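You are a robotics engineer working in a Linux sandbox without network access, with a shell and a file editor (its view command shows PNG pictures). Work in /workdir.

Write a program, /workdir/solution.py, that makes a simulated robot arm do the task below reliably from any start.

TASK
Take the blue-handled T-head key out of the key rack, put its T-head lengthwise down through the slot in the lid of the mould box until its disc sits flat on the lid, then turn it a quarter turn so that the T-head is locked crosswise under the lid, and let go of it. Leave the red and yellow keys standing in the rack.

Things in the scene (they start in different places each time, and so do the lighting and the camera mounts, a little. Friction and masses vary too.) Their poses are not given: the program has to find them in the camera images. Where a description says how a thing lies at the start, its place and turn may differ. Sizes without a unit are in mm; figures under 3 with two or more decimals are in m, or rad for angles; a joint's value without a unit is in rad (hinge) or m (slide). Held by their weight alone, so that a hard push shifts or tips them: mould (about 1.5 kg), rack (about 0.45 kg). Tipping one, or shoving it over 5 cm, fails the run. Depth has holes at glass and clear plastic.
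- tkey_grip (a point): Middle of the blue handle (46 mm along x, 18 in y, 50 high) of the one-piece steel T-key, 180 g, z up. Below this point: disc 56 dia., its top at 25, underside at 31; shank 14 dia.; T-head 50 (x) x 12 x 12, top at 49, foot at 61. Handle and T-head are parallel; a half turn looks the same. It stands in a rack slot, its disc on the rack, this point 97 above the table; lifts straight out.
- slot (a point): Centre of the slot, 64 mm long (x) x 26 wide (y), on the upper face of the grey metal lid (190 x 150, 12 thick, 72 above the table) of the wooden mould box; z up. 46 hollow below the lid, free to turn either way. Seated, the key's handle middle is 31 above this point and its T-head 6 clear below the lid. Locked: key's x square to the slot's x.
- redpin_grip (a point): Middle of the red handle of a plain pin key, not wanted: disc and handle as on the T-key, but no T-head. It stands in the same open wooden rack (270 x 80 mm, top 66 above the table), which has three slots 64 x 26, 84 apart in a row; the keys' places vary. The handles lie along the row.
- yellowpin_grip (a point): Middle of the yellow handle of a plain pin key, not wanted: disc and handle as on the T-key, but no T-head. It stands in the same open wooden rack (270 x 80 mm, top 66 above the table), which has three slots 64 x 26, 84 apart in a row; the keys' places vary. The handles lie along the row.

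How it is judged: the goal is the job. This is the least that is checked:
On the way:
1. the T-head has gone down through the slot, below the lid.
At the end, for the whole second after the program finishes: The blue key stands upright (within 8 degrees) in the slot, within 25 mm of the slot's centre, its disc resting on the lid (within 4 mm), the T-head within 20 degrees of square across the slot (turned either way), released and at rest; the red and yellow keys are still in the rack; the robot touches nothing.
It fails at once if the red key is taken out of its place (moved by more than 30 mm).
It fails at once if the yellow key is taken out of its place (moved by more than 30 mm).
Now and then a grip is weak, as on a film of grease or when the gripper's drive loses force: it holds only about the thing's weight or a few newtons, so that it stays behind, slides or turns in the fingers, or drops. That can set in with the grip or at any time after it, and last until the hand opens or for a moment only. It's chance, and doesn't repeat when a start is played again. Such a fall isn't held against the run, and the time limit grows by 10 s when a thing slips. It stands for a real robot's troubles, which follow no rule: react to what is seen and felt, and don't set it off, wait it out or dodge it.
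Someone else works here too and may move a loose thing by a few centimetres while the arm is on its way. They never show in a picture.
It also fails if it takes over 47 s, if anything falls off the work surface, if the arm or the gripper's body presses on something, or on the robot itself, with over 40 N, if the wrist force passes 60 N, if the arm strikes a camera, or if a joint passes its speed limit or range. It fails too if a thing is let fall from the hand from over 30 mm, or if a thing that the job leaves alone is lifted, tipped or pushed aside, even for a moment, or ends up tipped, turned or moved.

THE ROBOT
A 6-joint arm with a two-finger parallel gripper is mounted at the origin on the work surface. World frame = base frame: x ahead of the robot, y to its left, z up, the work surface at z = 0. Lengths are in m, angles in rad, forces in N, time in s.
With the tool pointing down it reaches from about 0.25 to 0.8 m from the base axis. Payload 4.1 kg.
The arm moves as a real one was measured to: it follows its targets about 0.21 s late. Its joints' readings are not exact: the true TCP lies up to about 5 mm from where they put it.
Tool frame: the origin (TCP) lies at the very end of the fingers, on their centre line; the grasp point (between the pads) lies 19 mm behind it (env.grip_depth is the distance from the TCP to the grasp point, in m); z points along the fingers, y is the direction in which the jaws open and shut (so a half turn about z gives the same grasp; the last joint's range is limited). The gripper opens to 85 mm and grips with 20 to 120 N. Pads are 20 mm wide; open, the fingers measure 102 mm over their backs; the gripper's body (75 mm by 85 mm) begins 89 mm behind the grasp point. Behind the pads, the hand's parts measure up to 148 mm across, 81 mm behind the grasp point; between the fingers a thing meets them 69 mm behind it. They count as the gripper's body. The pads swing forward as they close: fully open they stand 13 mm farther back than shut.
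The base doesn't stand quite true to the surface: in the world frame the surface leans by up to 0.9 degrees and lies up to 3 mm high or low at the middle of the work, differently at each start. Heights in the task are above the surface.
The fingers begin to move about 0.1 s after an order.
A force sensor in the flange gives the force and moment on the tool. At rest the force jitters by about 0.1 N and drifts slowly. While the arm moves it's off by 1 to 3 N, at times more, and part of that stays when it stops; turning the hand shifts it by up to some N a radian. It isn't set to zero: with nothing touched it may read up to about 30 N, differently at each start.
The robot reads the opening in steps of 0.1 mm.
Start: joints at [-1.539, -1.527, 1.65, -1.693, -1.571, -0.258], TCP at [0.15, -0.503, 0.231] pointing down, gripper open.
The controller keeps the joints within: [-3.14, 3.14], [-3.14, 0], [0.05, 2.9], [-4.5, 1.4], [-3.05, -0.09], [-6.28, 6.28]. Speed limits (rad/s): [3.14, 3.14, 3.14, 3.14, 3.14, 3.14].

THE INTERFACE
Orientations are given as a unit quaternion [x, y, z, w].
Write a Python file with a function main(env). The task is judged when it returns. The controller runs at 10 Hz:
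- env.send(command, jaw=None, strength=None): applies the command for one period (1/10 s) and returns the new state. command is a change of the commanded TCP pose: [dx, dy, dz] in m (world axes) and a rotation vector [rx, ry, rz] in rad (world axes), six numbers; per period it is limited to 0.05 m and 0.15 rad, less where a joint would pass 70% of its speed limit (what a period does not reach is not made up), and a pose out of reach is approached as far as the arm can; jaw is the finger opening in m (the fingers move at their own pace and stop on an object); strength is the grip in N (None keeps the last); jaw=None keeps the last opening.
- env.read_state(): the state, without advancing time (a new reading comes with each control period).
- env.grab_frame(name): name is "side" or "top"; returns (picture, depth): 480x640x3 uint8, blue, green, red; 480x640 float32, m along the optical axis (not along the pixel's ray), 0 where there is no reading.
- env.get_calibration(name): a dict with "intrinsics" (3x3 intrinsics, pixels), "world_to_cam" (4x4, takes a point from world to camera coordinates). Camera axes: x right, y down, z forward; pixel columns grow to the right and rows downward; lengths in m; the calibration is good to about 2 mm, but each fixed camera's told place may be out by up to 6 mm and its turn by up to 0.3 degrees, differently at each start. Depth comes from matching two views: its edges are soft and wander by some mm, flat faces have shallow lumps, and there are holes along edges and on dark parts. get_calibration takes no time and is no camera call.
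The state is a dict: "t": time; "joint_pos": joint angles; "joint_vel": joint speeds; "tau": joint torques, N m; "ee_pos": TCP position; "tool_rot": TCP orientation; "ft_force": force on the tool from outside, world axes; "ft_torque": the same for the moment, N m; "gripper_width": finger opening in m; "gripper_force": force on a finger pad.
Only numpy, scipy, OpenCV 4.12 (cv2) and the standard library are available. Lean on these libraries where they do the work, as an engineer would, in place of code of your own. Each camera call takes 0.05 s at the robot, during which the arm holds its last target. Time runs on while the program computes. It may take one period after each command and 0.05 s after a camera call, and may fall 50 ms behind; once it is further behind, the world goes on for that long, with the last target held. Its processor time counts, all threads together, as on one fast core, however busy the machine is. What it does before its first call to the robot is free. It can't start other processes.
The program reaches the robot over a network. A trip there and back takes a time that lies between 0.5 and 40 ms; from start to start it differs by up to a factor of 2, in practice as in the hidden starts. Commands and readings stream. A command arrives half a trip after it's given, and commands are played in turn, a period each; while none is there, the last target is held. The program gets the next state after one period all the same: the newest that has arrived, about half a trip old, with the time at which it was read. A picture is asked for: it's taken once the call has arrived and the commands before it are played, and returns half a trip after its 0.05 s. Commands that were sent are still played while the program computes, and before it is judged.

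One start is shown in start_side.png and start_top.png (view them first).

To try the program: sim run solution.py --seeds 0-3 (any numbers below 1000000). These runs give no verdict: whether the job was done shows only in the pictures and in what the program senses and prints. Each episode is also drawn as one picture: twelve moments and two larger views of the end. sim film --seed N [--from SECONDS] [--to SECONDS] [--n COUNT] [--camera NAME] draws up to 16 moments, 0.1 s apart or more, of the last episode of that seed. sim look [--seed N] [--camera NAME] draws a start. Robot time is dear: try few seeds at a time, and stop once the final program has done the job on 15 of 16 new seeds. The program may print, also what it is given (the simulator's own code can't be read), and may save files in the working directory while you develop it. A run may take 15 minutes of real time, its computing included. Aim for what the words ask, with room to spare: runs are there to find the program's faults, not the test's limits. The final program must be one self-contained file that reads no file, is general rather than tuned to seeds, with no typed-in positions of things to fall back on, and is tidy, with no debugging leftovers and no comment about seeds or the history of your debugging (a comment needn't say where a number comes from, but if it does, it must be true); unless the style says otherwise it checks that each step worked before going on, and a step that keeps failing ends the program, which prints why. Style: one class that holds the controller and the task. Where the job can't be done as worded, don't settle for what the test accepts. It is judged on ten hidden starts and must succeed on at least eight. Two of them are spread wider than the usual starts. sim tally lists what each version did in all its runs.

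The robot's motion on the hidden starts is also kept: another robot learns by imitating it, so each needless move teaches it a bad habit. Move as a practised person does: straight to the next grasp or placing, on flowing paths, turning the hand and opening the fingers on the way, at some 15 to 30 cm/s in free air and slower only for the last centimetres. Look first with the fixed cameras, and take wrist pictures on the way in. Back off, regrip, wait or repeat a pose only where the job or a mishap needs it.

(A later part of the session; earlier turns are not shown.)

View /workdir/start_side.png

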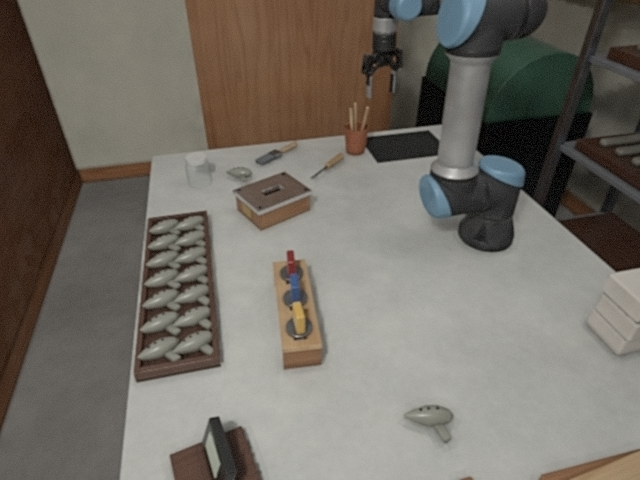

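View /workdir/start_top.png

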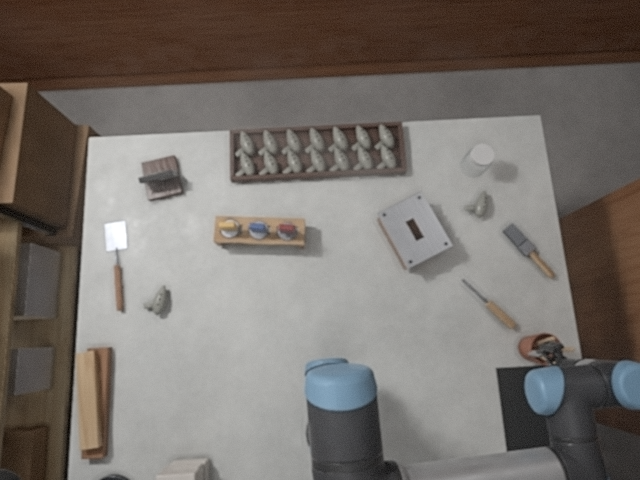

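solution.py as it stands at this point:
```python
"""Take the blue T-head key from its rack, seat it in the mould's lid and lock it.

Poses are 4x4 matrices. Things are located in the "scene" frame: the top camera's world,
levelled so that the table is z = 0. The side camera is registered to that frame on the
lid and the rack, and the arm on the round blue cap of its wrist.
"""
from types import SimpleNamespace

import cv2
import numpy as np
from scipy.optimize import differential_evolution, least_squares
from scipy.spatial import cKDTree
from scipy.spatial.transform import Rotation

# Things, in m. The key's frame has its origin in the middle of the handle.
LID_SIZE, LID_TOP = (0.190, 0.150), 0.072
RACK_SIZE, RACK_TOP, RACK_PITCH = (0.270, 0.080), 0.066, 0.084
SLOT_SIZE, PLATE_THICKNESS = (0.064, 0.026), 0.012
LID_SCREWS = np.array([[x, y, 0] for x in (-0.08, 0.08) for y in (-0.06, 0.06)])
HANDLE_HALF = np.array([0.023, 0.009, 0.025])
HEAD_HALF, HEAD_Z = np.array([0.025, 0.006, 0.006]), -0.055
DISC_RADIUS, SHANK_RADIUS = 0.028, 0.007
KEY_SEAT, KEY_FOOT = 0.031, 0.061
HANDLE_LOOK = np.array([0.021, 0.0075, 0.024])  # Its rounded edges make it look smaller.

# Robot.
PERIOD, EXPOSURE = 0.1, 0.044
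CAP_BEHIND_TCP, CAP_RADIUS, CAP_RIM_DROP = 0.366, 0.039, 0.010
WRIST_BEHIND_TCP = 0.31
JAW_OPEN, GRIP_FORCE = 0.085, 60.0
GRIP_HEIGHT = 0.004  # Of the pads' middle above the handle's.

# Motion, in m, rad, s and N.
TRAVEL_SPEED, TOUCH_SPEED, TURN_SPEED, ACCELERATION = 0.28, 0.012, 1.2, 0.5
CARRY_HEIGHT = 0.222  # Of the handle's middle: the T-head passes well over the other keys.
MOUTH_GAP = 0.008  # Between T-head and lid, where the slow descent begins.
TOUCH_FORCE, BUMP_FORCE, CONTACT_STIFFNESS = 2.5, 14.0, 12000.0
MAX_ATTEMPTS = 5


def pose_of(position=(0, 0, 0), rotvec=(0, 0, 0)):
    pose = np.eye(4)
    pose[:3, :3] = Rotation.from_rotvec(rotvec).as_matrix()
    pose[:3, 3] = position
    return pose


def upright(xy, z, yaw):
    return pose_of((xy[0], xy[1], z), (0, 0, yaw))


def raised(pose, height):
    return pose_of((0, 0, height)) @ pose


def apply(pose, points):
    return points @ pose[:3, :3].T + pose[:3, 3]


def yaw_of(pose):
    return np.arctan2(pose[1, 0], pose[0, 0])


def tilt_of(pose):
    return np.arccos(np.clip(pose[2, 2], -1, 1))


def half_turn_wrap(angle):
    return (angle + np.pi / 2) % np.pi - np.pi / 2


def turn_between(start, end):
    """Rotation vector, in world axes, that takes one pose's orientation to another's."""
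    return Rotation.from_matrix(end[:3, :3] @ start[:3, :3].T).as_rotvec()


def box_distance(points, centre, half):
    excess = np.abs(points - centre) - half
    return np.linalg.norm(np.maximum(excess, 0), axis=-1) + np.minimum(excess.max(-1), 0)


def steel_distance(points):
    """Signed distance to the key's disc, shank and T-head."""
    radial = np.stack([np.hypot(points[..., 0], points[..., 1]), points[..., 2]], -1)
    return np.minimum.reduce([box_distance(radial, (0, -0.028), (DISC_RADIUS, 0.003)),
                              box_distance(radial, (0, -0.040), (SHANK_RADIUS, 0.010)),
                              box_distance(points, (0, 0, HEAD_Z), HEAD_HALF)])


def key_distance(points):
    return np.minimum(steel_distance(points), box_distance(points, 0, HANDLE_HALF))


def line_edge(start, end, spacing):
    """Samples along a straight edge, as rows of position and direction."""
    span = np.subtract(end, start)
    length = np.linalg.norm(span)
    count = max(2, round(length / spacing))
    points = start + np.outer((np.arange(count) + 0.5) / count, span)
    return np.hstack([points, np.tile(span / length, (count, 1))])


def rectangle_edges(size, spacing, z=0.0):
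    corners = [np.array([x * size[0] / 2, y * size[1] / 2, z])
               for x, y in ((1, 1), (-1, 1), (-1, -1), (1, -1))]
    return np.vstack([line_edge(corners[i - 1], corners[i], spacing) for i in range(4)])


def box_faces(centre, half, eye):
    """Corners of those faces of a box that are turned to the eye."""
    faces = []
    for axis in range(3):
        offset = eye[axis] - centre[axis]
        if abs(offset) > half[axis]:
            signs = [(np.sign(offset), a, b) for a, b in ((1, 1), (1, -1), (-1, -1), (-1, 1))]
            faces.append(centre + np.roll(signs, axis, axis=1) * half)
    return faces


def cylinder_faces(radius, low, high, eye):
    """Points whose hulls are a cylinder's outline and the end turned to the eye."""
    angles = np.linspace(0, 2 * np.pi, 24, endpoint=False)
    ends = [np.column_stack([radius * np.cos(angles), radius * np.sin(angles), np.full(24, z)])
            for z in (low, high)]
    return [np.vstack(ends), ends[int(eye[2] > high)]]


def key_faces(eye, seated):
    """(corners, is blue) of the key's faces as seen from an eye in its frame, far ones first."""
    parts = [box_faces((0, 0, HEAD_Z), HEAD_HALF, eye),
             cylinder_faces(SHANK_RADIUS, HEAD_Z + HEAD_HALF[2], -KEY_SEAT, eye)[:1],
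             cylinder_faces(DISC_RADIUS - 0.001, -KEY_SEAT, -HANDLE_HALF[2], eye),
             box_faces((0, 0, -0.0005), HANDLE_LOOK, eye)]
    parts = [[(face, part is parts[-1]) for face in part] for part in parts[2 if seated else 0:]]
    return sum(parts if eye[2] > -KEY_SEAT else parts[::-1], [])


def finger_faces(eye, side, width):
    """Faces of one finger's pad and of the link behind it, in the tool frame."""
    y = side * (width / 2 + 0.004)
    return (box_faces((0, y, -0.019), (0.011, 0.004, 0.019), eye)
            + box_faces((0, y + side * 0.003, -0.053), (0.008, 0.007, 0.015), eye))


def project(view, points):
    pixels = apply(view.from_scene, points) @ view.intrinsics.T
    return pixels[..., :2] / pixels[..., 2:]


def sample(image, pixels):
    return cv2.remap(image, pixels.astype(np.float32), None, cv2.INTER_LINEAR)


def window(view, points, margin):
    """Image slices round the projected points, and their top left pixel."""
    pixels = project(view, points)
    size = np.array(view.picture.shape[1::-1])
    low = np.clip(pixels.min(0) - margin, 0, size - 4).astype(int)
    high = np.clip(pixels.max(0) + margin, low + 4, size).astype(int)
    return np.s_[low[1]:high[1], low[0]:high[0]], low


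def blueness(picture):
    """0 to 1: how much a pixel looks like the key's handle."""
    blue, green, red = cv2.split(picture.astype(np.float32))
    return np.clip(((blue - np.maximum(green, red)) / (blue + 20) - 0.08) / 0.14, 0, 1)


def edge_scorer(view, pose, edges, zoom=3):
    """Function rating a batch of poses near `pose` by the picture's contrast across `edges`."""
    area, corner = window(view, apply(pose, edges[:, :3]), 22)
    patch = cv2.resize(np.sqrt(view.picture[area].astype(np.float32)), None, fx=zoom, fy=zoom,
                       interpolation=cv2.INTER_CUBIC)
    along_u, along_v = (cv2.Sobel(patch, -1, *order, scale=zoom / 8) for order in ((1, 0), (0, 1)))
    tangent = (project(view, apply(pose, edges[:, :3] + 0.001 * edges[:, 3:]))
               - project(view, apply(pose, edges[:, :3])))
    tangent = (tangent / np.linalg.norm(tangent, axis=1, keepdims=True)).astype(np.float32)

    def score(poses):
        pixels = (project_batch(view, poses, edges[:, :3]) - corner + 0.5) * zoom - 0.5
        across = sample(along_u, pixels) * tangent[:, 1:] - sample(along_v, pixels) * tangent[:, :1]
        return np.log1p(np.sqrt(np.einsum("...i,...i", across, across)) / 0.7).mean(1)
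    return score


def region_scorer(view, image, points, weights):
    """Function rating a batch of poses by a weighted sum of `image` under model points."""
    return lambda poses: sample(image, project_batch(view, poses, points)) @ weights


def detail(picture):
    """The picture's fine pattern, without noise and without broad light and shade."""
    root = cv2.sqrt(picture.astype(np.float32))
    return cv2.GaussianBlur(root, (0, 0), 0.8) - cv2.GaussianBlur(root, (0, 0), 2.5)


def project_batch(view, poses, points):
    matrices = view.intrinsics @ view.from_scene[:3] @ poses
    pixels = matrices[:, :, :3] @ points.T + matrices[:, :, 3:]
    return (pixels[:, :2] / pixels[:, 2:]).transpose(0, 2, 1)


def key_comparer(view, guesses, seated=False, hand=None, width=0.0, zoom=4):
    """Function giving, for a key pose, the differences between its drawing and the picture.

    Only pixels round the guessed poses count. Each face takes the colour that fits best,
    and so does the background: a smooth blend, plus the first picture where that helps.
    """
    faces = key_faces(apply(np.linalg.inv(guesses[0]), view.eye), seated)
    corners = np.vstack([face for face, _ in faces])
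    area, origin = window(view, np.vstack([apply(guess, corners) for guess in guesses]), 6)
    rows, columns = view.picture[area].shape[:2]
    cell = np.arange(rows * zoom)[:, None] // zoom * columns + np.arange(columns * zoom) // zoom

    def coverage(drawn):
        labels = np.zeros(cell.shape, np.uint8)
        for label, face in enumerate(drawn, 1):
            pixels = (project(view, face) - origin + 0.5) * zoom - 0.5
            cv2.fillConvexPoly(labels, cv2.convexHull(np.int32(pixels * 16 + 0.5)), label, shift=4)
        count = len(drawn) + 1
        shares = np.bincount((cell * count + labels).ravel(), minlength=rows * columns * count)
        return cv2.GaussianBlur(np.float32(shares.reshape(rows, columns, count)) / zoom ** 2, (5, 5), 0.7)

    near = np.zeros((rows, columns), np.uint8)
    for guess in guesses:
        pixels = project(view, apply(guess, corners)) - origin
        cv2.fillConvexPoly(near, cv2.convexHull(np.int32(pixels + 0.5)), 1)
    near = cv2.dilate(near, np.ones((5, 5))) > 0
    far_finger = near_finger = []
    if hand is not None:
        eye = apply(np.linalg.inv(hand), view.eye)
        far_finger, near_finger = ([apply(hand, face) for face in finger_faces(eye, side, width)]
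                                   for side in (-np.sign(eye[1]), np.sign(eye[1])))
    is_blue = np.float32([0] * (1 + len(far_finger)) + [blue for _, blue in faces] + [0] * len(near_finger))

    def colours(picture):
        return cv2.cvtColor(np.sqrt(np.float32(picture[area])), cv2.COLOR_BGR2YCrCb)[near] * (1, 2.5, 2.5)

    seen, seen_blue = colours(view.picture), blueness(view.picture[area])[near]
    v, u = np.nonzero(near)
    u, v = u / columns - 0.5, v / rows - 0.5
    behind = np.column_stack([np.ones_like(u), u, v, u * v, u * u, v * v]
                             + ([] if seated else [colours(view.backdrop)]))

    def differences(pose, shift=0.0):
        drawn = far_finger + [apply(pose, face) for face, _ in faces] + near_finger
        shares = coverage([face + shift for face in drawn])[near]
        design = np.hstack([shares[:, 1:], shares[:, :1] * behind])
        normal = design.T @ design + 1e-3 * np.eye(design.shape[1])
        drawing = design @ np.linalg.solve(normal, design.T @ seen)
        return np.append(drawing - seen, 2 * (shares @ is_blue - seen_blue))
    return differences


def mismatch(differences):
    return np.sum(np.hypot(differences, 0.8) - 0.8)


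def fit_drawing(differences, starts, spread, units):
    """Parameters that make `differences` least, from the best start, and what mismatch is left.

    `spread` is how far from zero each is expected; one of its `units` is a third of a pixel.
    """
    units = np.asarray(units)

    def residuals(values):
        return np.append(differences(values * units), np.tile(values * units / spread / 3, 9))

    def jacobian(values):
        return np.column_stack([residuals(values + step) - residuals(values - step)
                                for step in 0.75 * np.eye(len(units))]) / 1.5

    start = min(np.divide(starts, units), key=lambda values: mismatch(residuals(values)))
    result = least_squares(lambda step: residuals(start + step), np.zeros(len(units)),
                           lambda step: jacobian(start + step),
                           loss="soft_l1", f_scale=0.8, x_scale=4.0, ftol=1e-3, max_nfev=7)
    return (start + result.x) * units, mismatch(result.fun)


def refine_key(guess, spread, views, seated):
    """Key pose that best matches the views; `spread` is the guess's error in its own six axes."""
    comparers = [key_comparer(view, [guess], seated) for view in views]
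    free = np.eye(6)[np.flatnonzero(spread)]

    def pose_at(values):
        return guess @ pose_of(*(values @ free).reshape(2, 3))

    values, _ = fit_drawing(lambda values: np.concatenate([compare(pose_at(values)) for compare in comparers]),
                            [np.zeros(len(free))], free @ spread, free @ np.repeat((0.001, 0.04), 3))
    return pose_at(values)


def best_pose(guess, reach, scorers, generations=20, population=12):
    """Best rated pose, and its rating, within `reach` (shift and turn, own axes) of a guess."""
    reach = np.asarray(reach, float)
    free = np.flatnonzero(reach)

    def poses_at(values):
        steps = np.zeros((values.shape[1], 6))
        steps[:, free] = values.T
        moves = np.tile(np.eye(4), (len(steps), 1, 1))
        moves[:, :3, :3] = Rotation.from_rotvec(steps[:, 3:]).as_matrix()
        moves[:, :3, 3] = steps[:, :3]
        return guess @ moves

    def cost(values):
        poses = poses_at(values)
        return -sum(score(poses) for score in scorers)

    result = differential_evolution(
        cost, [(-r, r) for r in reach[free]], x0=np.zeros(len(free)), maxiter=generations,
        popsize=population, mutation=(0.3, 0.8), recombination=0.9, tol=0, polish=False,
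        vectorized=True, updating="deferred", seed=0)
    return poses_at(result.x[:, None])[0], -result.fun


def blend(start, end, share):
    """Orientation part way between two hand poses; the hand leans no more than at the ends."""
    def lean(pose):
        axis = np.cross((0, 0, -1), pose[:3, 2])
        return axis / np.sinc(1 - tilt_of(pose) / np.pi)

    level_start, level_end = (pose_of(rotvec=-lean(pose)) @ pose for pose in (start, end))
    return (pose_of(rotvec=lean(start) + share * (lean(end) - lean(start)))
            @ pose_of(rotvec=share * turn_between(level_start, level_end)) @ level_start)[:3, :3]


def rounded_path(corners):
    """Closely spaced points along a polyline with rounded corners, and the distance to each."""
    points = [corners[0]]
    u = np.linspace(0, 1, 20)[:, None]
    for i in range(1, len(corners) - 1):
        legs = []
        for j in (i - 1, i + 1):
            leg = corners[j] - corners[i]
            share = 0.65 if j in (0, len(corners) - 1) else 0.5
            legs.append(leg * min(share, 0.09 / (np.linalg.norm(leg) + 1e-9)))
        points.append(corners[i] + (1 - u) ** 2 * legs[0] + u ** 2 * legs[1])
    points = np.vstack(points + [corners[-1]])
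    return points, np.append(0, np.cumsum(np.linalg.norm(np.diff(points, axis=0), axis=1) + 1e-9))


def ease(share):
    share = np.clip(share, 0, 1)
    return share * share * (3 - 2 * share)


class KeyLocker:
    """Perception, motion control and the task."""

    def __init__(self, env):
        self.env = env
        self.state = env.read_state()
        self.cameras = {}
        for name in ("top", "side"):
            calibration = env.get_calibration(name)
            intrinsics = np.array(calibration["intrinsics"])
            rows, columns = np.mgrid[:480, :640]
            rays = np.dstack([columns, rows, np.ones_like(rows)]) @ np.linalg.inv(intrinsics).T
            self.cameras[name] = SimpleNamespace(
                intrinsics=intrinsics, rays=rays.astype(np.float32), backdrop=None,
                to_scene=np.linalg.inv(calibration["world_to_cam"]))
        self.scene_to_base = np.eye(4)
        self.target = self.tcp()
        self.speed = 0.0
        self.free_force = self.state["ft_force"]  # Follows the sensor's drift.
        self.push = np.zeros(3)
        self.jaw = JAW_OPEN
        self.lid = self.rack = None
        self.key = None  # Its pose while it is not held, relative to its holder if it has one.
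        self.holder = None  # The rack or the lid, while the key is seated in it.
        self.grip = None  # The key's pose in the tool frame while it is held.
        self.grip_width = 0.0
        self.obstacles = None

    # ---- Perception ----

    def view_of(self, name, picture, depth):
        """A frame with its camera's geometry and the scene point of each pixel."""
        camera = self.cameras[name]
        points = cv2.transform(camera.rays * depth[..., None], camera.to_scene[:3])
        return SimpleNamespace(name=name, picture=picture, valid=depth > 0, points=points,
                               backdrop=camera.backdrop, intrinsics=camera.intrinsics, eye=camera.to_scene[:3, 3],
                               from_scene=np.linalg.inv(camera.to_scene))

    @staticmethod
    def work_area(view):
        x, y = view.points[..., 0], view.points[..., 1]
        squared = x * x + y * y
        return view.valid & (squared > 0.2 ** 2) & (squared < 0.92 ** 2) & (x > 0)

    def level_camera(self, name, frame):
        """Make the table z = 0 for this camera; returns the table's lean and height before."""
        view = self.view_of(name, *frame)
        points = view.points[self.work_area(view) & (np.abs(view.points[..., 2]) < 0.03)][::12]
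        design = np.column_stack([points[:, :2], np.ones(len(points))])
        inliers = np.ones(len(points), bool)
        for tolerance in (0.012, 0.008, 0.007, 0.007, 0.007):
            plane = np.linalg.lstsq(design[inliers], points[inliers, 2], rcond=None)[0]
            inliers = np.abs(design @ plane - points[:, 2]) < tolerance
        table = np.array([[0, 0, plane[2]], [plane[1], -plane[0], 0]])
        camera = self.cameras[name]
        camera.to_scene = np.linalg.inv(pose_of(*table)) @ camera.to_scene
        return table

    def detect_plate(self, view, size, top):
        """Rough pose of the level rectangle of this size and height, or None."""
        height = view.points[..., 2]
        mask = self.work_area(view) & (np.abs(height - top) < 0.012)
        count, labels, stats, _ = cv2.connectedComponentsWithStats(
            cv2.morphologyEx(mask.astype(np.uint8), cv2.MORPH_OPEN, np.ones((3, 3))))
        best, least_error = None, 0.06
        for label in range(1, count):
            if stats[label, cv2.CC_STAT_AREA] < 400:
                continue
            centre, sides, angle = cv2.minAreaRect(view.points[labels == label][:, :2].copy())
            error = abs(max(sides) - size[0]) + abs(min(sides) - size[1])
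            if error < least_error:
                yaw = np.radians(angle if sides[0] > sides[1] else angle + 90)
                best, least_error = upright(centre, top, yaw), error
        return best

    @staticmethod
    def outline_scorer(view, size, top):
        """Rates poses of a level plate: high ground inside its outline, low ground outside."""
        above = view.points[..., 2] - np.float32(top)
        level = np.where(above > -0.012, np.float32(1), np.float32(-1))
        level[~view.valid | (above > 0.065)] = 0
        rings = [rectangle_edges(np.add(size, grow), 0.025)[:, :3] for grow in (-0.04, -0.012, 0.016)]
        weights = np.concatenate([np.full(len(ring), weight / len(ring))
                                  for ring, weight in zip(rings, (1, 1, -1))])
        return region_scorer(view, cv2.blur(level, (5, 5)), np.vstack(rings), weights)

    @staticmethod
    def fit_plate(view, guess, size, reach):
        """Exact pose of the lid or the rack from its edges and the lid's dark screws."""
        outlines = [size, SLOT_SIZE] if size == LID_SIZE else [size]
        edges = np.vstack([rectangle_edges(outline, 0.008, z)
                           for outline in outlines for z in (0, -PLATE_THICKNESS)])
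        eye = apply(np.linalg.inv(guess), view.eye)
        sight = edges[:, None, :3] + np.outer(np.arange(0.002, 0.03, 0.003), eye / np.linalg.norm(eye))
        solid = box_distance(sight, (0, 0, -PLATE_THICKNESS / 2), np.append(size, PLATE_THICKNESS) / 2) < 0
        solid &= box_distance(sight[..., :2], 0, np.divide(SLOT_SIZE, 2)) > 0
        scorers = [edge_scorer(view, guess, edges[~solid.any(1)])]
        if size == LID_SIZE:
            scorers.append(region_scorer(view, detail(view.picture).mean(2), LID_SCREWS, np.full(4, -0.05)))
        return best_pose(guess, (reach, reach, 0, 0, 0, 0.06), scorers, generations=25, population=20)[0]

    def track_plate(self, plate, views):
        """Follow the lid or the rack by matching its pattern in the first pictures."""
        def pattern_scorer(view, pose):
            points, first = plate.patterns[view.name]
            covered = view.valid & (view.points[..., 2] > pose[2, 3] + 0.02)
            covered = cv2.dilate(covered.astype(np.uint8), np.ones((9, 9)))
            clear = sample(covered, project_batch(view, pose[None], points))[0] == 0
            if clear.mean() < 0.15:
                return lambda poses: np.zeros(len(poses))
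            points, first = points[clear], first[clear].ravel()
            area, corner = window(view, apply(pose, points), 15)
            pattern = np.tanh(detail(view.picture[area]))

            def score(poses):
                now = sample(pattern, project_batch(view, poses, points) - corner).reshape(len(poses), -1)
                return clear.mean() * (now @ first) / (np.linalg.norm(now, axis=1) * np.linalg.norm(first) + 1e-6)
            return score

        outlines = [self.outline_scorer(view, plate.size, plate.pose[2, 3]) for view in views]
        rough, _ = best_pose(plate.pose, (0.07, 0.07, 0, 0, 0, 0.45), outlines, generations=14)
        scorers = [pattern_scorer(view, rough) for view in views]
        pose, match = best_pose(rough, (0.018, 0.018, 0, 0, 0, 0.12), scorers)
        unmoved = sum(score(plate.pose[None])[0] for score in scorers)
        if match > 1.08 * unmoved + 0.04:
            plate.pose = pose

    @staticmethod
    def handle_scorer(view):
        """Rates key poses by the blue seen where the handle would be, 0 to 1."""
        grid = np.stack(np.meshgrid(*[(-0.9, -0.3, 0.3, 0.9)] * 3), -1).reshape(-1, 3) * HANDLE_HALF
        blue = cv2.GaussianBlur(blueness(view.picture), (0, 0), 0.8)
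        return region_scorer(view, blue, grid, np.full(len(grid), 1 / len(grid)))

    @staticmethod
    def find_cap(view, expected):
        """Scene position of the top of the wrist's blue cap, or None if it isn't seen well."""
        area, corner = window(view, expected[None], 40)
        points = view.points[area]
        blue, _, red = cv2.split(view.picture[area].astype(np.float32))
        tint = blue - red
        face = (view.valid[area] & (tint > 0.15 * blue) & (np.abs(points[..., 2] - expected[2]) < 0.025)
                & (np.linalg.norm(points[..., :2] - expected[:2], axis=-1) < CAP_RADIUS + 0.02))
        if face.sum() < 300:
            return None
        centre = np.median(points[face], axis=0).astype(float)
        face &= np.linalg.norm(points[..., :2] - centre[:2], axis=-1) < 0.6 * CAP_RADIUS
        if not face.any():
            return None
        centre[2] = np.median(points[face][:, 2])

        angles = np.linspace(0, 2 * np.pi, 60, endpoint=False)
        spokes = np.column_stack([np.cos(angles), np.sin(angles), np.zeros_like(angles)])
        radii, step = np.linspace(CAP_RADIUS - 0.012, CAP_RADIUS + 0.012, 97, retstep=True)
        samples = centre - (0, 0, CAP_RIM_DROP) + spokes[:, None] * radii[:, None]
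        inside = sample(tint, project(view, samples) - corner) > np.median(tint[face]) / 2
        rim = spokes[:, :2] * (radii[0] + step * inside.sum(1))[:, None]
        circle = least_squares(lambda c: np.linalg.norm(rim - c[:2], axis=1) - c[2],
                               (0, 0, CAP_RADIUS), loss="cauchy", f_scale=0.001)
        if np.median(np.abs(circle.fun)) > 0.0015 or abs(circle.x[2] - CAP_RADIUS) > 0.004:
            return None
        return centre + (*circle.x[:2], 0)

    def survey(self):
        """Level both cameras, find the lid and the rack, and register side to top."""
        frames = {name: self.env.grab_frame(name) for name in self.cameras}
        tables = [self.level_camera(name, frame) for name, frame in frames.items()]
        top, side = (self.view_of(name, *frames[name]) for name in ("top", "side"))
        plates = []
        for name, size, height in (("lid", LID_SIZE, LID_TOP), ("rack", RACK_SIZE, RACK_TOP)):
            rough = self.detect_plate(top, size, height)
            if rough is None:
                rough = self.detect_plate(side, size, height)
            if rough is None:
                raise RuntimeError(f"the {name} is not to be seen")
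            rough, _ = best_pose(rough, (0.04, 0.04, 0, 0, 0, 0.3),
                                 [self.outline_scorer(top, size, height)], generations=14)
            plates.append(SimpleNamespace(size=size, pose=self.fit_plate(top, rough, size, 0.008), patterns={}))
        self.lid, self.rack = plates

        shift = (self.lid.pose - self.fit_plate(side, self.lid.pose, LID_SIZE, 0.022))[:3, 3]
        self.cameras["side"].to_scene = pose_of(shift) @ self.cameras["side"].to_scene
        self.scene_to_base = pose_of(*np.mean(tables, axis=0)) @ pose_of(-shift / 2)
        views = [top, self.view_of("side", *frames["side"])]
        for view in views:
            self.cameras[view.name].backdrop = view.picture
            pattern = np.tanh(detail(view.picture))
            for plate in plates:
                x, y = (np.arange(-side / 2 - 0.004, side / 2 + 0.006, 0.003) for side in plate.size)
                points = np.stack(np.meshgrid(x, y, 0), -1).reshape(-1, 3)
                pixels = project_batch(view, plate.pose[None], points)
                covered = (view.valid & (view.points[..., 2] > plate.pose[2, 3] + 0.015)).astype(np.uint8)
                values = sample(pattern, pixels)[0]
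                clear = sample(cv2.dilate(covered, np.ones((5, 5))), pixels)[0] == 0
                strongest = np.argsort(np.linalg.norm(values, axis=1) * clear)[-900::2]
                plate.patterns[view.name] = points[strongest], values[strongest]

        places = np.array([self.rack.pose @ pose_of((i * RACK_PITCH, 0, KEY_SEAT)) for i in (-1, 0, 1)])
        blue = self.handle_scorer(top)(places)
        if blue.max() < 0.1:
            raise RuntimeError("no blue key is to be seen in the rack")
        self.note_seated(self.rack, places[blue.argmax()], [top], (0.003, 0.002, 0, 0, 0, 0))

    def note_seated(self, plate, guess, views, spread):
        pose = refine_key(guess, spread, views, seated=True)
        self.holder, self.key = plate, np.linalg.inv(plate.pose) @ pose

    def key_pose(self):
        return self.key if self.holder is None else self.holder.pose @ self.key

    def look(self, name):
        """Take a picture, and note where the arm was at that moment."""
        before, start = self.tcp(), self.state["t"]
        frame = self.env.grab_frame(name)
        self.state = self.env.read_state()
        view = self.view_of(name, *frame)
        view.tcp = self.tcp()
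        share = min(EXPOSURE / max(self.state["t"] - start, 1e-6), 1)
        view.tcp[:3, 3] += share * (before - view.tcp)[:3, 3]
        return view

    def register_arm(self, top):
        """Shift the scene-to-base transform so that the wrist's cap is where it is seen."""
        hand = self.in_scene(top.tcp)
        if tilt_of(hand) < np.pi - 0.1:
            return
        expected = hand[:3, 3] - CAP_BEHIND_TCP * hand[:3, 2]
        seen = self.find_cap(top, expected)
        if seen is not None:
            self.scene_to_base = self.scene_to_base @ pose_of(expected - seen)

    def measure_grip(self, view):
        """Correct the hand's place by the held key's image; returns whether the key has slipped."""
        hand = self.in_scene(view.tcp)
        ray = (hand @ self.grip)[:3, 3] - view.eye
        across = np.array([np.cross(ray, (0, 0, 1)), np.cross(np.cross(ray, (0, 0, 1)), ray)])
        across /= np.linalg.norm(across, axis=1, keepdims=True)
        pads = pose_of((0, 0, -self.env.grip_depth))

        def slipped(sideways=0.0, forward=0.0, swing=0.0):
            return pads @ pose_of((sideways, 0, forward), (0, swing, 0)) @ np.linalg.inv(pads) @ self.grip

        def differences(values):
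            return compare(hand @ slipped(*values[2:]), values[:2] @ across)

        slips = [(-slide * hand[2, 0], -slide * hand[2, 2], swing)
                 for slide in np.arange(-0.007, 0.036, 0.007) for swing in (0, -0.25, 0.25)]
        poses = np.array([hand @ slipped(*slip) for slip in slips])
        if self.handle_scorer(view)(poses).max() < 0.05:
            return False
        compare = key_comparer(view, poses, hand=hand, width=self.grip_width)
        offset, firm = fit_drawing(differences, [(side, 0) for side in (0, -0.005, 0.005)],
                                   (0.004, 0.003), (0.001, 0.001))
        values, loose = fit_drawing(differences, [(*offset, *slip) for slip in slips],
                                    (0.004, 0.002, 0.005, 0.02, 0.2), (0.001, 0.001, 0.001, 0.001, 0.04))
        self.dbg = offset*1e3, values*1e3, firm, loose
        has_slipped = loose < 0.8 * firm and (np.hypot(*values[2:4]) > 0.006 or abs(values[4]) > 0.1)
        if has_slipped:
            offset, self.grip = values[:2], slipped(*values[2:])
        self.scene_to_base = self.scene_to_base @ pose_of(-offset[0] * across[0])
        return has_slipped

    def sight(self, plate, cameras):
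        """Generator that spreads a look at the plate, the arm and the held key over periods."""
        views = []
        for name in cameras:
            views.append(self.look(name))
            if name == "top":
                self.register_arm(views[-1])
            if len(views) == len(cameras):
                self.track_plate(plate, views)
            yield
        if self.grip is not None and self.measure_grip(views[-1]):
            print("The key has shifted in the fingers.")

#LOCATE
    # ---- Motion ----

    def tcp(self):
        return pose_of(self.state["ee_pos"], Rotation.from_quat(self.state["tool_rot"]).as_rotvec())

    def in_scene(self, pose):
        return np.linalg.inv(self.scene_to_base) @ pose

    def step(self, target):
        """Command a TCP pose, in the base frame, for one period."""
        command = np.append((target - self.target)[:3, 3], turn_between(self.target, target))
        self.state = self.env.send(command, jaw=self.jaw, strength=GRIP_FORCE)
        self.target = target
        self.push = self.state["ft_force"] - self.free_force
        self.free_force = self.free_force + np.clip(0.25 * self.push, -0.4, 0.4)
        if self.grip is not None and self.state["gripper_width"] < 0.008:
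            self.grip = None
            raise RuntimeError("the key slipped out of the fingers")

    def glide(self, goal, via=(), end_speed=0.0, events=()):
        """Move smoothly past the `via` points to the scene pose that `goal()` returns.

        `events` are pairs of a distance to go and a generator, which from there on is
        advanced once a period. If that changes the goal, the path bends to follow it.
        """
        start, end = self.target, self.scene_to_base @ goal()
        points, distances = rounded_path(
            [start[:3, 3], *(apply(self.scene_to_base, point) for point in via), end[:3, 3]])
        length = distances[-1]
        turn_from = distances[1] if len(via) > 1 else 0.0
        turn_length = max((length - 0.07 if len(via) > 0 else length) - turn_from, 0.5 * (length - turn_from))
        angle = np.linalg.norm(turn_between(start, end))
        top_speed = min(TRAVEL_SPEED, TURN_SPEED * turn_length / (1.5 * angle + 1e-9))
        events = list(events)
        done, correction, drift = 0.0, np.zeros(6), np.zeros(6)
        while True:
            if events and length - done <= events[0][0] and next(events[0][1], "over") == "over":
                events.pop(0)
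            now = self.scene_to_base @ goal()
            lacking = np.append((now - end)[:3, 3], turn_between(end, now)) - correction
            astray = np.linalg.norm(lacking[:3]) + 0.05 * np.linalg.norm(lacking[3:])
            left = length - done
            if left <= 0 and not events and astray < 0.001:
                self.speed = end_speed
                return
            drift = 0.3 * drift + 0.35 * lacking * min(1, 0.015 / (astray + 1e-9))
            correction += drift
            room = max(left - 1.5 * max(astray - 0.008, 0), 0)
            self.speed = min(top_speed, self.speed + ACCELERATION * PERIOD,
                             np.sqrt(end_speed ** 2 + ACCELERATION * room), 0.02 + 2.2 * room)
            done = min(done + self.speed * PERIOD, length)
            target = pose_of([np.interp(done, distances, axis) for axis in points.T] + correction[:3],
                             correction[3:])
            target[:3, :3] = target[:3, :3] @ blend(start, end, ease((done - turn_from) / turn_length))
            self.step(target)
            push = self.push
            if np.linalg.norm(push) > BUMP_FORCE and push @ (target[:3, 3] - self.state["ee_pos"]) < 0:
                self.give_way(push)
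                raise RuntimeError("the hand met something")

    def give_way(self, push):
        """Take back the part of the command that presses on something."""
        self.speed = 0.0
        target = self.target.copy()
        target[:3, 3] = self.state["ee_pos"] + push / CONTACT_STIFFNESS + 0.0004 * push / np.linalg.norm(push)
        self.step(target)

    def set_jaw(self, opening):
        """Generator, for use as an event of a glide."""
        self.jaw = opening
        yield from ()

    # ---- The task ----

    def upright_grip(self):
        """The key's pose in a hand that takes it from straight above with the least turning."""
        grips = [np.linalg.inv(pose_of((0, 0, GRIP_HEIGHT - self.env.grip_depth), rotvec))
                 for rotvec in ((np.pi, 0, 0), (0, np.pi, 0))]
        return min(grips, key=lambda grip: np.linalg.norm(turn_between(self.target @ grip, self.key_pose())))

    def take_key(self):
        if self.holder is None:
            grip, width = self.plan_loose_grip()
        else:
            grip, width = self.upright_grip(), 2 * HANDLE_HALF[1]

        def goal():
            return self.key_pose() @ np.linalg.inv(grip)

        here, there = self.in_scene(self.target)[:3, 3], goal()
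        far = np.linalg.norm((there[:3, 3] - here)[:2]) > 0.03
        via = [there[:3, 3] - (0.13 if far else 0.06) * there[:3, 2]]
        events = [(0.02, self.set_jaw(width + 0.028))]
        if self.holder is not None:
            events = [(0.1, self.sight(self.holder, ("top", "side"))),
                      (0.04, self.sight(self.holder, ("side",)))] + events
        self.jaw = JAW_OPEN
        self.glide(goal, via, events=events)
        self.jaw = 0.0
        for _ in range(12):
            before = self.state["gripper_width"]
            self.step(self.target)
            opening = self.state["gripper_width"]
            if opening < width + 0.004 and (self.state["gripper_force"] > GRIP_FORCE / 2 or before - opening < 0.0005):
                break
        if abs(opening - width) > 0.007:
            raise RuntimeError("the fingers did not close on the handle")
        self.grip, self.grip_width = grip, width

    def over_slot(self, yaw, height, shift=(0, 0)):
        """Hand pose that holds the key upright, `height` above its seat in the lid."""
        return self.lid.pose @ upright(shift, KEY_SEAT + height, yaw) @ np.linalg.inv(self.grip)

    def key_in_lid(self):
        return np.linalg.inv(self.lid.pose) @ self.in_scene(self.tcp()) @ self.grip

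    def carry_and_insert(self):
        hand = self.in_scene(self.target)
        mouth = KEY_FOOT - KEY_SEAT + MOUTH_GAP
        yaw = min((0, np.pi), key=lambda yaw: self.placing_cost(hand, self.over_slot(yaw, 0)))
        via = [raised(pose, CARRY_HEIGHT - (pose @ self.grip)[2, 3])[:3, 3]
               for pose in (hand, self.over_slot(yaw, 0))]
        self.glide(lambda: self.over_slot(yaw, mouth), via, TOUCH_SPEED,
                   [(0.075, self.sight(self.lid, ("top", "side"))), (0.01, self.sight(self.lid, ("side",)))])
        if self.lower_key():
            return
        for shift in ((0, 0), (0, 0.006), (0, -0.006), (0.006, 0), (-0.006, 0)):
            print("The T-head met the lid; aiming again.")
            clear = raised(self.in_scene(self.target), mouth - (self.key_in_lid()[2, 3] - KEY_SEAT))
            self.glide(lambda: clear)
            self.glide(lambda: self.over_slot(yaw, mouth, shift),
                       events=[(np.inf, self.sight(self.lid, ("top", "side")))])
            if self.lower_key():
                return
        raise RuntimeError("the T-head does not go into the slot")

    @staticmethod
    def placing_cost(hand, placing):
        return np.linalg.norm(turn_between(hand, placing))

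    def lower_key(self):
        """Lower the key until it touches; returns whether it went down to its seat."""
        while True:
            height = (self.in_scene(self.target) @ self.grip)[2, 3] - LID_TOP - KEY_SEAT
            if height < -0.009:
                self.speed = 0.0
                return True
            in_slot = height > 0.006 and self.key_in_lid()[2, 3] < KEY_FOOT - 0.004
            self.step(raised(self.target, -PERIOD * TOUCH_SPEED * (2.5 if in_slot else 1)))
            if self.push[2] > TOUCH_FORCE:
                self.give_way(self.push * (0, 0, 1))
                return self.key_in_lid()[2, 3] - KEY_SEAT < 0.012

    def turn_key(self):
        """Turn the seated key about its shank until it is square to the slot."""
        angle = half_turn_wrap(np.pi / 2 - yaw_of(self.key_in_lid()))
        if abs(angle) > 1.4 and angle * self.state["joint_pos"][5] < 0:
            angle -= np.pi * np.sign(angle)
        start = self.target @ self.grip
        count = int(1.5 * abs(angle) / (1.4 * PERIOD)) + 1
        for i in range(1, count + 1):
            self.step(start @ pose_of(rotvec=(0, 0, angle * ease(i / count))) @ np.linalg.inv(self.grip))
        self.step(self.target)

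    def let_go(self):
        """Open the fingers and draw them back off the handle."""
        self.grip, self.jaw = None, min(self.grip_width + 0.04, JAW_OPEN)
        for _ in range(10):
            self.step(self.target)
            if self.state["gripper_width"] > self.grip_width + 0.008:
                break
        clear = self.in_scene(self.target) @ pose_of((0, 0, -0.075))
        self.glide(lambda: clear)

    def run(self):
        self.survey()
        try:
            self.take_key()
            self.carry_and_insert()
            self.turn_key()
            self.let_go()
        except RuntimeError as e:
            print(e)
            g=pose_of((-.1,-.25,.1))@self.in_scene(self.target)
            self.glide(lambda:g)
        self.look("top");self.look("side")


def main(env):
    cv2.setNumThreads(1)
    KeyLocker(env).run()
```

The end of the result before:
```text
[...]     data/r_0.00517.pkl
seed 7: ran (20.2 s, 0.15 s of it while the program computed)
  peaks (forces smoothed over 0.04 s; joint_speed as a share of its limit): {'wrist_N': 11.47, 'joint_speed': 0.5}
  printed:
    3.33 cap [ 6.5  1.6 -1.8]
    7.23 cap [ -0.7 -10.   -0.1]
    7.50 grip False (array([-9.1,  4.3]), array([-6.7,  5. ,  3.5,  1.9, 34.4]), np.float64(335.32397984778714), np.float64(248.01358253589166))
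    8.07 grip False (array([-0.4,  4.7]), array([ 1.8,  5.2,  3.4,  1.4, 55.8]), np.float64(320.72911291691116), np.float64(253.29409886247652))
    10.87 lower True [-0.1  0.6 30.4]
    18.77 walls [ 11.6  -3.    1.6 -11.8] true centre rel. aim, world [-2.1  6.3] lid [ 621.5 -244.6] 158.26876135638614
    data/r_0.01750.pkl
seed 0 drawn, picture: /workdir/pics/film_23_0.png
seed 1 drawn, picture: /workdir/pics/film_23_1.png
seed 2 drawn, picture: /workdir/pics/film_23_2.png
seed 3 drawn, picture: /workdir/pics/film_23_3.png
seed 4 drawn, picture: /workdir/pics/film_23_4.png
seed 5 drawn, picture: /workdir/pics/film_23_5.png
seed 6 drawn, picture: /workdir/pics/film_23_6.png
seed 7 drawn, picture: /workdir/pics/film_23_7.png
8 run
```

```bash
cd /workdir; cat > t5.py <<'E'
exec(open('rl.py').read())
T=[];rows=[]
for f in sorted(glob.glob('data/r_*')):
    d,k=load(f)
    # straightness of the table's left / right edge in the top picture
    g=cv2.GaussianBlur(d['frames'][0][1][0][...,0].astype('f'),(0,0),1);o=[]
    for lo,hi,sg,vs in((50,150,1,np.arange(160,325)),(520,600,-1,np.arange(165,330))):
        G=sg*np.gradient(g,axis=1)[vs,lo:hi];j=G.argmax(1).clip(1,hi-lo-2);i=np.arange(len(j));a,b,c=G[i,j-1],G[i,j],G[i,j+1];u=lo+j+.5*(a-c)/(a-2*b+c)
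        r=least_squares(lambda p:np.polyval(p,(vs-243)/442)-(u-321)/442,[0,0,(u.mean()-321)/442],loss='soft_l1',f_scale=.0003);o.append(r.x[0]/r.x[2])
    print(f,'k1 %.3f %.3f'%tuple(o))
    for i,fr in enumerate(d['frames'][:7]):
        if i and fr[0]=='top':
            v=view(k,i);H=k.in_scene(v.tcp);ex=H[:3,3]-CAP_BEHIND_TCP*H[:3,2];c=k.find_cap(v,ex);P=v.points
            m=(abs(P[...,2]-c[2])<.005)&(np.linalg.norm(P[...,:2]-c[:2],axis=-1)<.045);tan=(c-v.eye)[:2]/(v.eye-c)[2]
            print('   ',tan*100,(P[m].mean(0)-c)*1e3)
            if len(T)<8:
                u,w=project(v,c).astype(int);im=cv2.resize(v.picture[w-32:w+32,u-32:u+32],None,fx=6,fy=6,interpolation=cv2.INTER_CUBIC);an=np.linspace(0,6.28,30)
                for r,z in((.039,-.01),(.03,0)):
                    for p in (project(v,c+np.c_[r*np.cos(an),r*np.sin(an),z+0*an])-(u-32,w-32)+.5)*6: cv2.circle(im,tuple(p.astype(int)),1,(0,0,255),-1)
                T.append(im)
sheet(T,4)
E
python3 t5.py
```

View /workdir/a.png

```text
data/r_0.00517.pkl k1 0.001 -0.001
    [36.9 46.7] [-0.5 -1.6 -0.3]
    [ 46.6 -23.9] [-0.2 -1.  -0.3]
data/r_0.00819.pkl k1 -0.040 -0.012
    [32.1 12. ] [-2.2  0.9 -0.3]
    [ 37.3 -33.4] [-1.7 -1.4 -0.6]
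data/r_0.01249.pkl k1 -0.005 -0.017
    [48.8 28.2] [-3.  -1.1 -0.5]
    [ 43.1 -28.9] [-1.8  1.6 -0.2]
data/r_0.01750.pkl k1 0.001 -0.005
    [24.7 18.7] [-0.7 -0.4 -0.6]
    [ 48.6 -25.9] [-1.7 -0.  -0.4]
data/r_0.02183.pkl k1 -0.010 -0.025
    [44. 28.] [-0.5 -1.8 -0.2]
    [ 36.6 -21.8] [-1.8 -1.1 -0.5]
data/r_0.04568.pkl k1 0.000 0.004
    [44.6  5.1] [-3.6  1.3 -0.4]
    [ 38.7 -29.1] [-3.6  2.4 -0.4]
data/r_0.05773.pkl k1 0.024 -0.013
    [34.6 29.1] [-2.3 -0.6 -0.3]
    [ 44.8 -28.6] [-2.9 -1.3 -0.3]
data/r_0.06182.pkl k1 0.007 -0.022
    [24.6 23.5] [-3.9 -0.4 -0.5]
    [ 30.1 -13.5] [-2.5 -0.3 -0.5]
```

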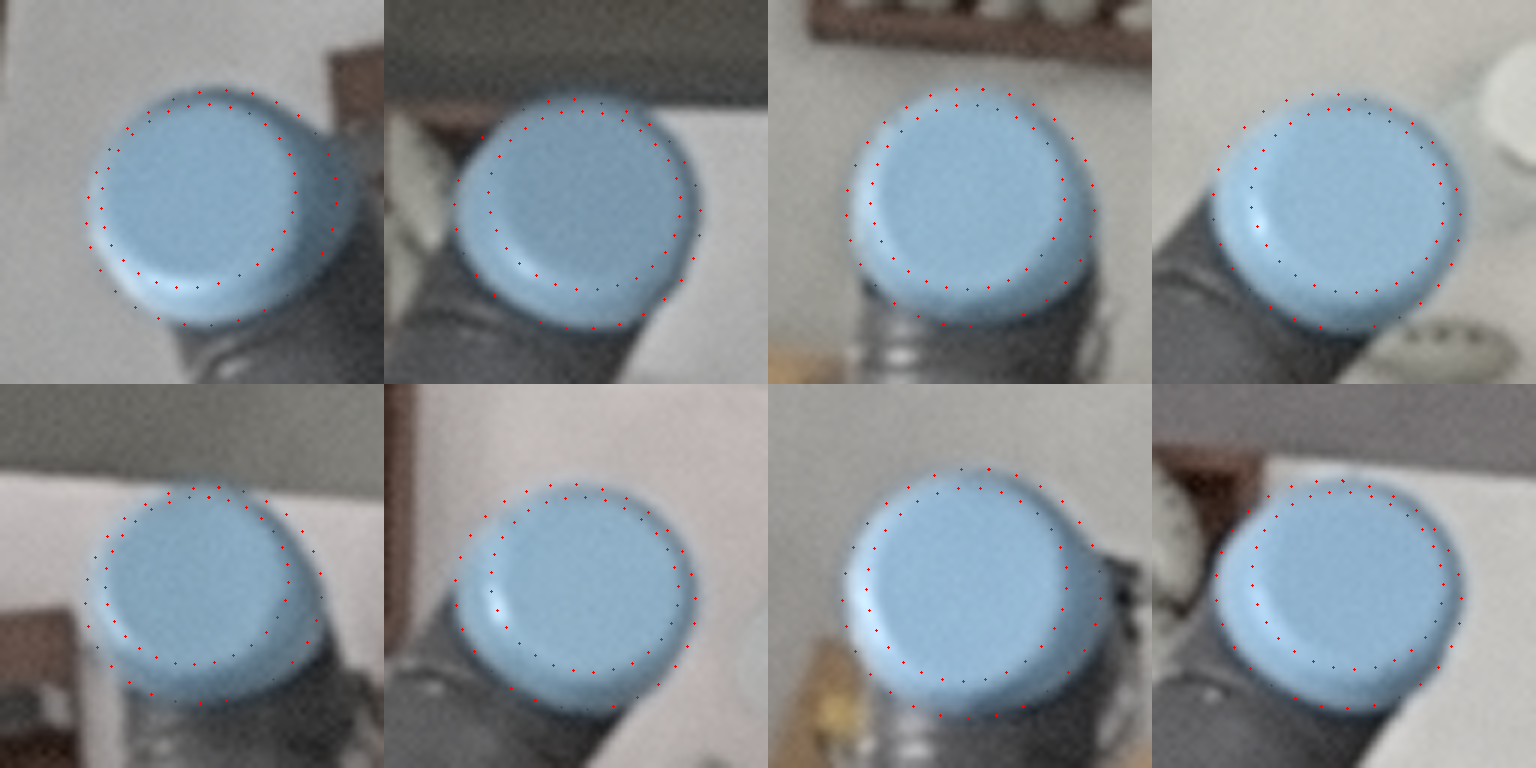

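```bash
cd /workdir; cat > t6.py <<'E'
exec(open('rl.py').read())
T=[]
def fk(q):
    M=pose_of(rotvec=(0,0,np.pi))
    for t,d,a,al in zip(q,(.1625,0,0,.1333,.0997,.0996),(0,-.425,-.3922,0,0,0),(1,0,0,1,-1,0)): M=M@pose_of((0,0,d),(0,0,t))@pose_of((a,0,0),(al*np.pi/2,0,0))
    return M
for f in ('04568','05773','01750','06182'):
    d,k=load(f)
    v=view(k,4);print(rel(fk(k.state['joint_pos']),k.tcp()));H=k.in_scene(v.tcp);u,w=project(v,H[:3,3]).astype(int);w0=max(w-260,0)
    im=cv2.convertScaleAbs(cv2.resize(v.picture[w0:w0+280,u-60:u+50],None,fx=4,fy=4,interpolation=cv2.INTER_CUBIC),alpha=1.4)
    for z in(0,.05,.1,.15,.2,.25,.308,.35,.366):
        for x in(-.038,0,.038): cv2.circle(im,tuple(((project(v,H[:3,3]-z*H[:3,2]+(x,0,0))-(u-60,w0)+.5)*4).astype(int)),2,(0,0,255),-1)
    T.append(im)
sheet(T,4)
E
python3 t6.py
```

View /workdir/a.png

```text
[  0.    0.7 208.4   0.   -0.  -90. ]
[  0.2   0.7 208.4   0.    0.  -90. ]
[  0.1   0.7 208.4   0.   -0.  -90. ]
[  0.2   0.7 208.4   0.    0.  -90. ]
```

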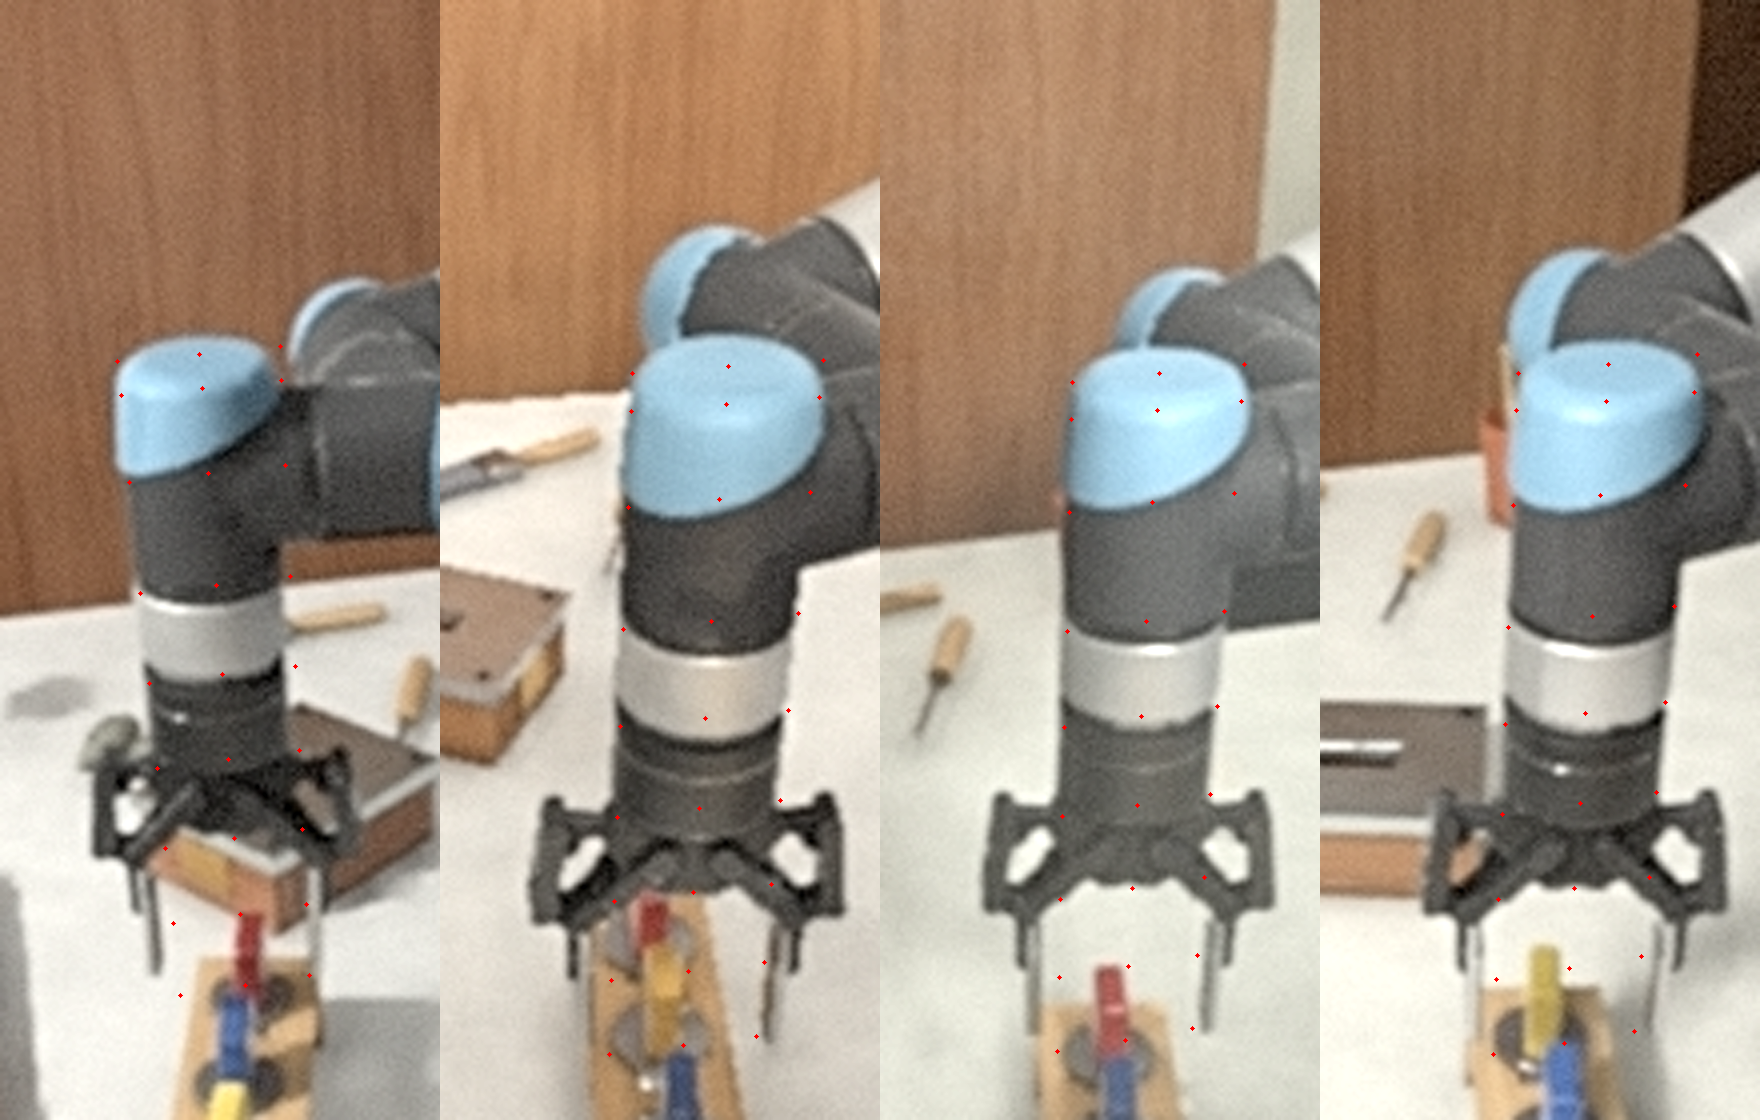

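```bash
cd /workdir; mkdir -p data/touch; cp data/r_* data/touch/; python3 - <<'E'
exec(open('ed.py').read())
rep("CAP_BEHIND_TCP, CAP_RADIUS, CAP_RIM_DROP = 0.366, 0.039, 0.010\n","""CAP_BEHIND_TCP, CAP_RADIUS = 0.366, 0.0385
CAP_SHOULDER = ((0.033, 0.002), (0.036, 0.007))  # Radius and depth of its rounded top edge.
CAP_SKIRT = (0.018, 0.040, 0.052)  # Depth of its lower rim: inward, sideways and outward.
""")
rep("CAP_RADIUS - 0.012, CAP_RADIUS + 0.012, 97","CAP_RADIUS - 0.016, CAP_RADIUS + 0.024, 161")
rep("centre - (0, 0, CAP_RIM_DROP) + spokes","centre + spokes")
rep("expected[None], 40)","expected[None], 50)")
cut("        circle = least_squares","    def survey",'''
        outward = np.arctan2(centre[1], centre[0]) - np.arcsin(WRIST_SIDEWAYS / np.hypot(*centre[:2]))
        skirt = np.polyval(np.polyfit((-1, 0, 1), CAP_SKIRT, 2), np.cos(angles - outward))
        rays = np.vstack([centre - view.eye + radius * spokes - np.outer(depth, (0, 0, 1))
                          for radius, depth in (*CAP_SHOULDER, (CAP_RADIUS, skirt))])
        outline = view.eye + rays * (centre[2] - view.eye[2]) / rays[:, 2:] - centre
        extent = (outline @ spokes.T).max(0)
        fit = least_squares(lambda c: ((rim - c[:2]) @ spokes[:, :2].T - extent).max(1) - c[2],
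                            np.zeros(3), loss="soft_l1", f_scale=0.0005)
        DBG.append((fit.x[2],np.std(fit.fun)))
        if np.median(np.abs(fit.fun)) > 0.0015 or abs(fit.x[2]) > 0.003:
            return None
        return centre + (*fit.x[:2], 0)

''')
rep("WRIST_BEHIND_TCP = 0.31","WRIST_BEHIND_TCP, WRIST_SIDEWAYS = 0.308, 0.133")
save()
E
cat > t5.py <<'E'
exec(open('rl.py').read())
DBG=[]
truth={'02183':(-.9,2.5),'04568':(2.5,4.9),'05773':(0,5.5),'00819':(.6,6.2),'01249':(-1.5,5.8),'06182':(.2,3.2),'00517':(-2.7,5.9),'01750':(-2.1,6.3)}
for f,tr in truth.items():
    d,k=load('data/touch/r_0.%s.pkl'%f);S0=k.scene_to_base;o=[]
    for i in(2,5):
        v=view(k,i);k.scene_to_base=S0;k.register_arm(v);o.append(k.scene_to_base)
    # key's place in the hand according to the new registration
    st=[s for c,j,s in d['log'] if s['gripper_force']>30][0];k.state=st;g=np.linalg.inv(k.tcp())@o[0]@k.key_pose();G=d['frames'][5][5].copy();G[0,3]=g[0,3]
    v6=view(k,6);k.track_plate(k.lid,[v,v6]);v=view(k,7);k.grip=G;k.scene_to_base=o[1];k.measure_grip(v);S2=k.scene_to_base
    k.state=d['log'][-1][2];e=[]
    for S in(o[1],S2):
        k.scene_to_base=S;e.append((k.in_scene(k.tcp())@G-k.lid.pose)[:2,3]*1e3+tr)
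    print(f,np.array(DBG[-2:]).ravel()*1e3,'cap',rel(S0,o[0])[:3],rel(o[0],o[1])[:3],'g',g[:2,3]*1e3,'err cap',e[0],'+side',e[1],*k.dbg[:2],'%.0f %.0f'%k.dbg[2:])
E
python3 t5.py
```

```text
02183 [-1.4  0.6 -0.9  0.7] cap [ 0.2 -3.3 -1.6] [-0.5 -1.6  2.1] g [0.6 3.5] err cap [-1.1  0.3] +side [-0.5  0.2] [-0.6  1.5] [-0.6  1.5  0.   0.   0. ] 220 220
04568 [-2.1  1.  -2.1  0.6] cap [ 3.9 -7.  -0.5] [-2.4 -3.   1.5] g [1.5 2.6] err cap [0.8 2.9] +side [1.9 2.8] [-1.2  2.4] [ -1.3   2.3   0.6   0.1 -17.7] 240 233
05773 [-1.2  0.4 -1.   0.8] cap [-0.7 -0.7 -3.2] [-2.5 -8.6  2.2] g [2.9 1.4] err cap [-8.4  6.2] +side [-3.3  5.8] [-5.1  3.8] [-4.3  4.9  1.3  1.7 83.9] 364 327
00819 [-1.4  0.5 -1.1  0.7] cap [ 5.3 -2.1 -4.1] [-2.2 -6.8 -1.5] g [1.5 2.2] err cap [-8.6  7.7] +side [-0.6  6.6] [-8.1  5.3] [-6.9  7.5 -3.4  3.  20.1] 526 468
01249 [-2.   0.7 -1.5  1. ] cap [3.  1.9 1.6] [-0.2 -5.8  1.8] g [3.  2.2] err cap [-1.9  3. ] +side [-1.   2.9] [-0.9  2.7] [-0.8  3.7 -0.2  1.5 30.7] 233 228
06182 [-2.2  0.8 -1.9  0.4] cap [ 2.3 -0.8 -1.1] [-0.3 -4.9  0.5] g [2.5 1.3] err cap [-4.2  3.3] +side [-0.4  2.5] [-3.9  0.9] [-1.9  2.4  3.1  2.1 17.9] 354 308
00517 [-1.8  1.4 -0.8  0.7] cap [10.1 -1.1 -2.9] [-4.7 -7.  -0.6] g [3.  1.8] err cap [-4.7  4.6] +side [-1.   4.3] [-3.7  3.3] [-3.8  5.4 -0.2  3.2 -0.7] 273 259
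01750 [-1.3  0.4 -1.   0.7] cap [ 4.9 -0.5 -1.8] [-1.9 -6.  -0.1] g [2.6 1.4] err cap [-6.7  3.7] +side [-1.8  3.4] [-4.9  3.1] [-4.4  4.   0.9  1.2 54.2] 276 254
```

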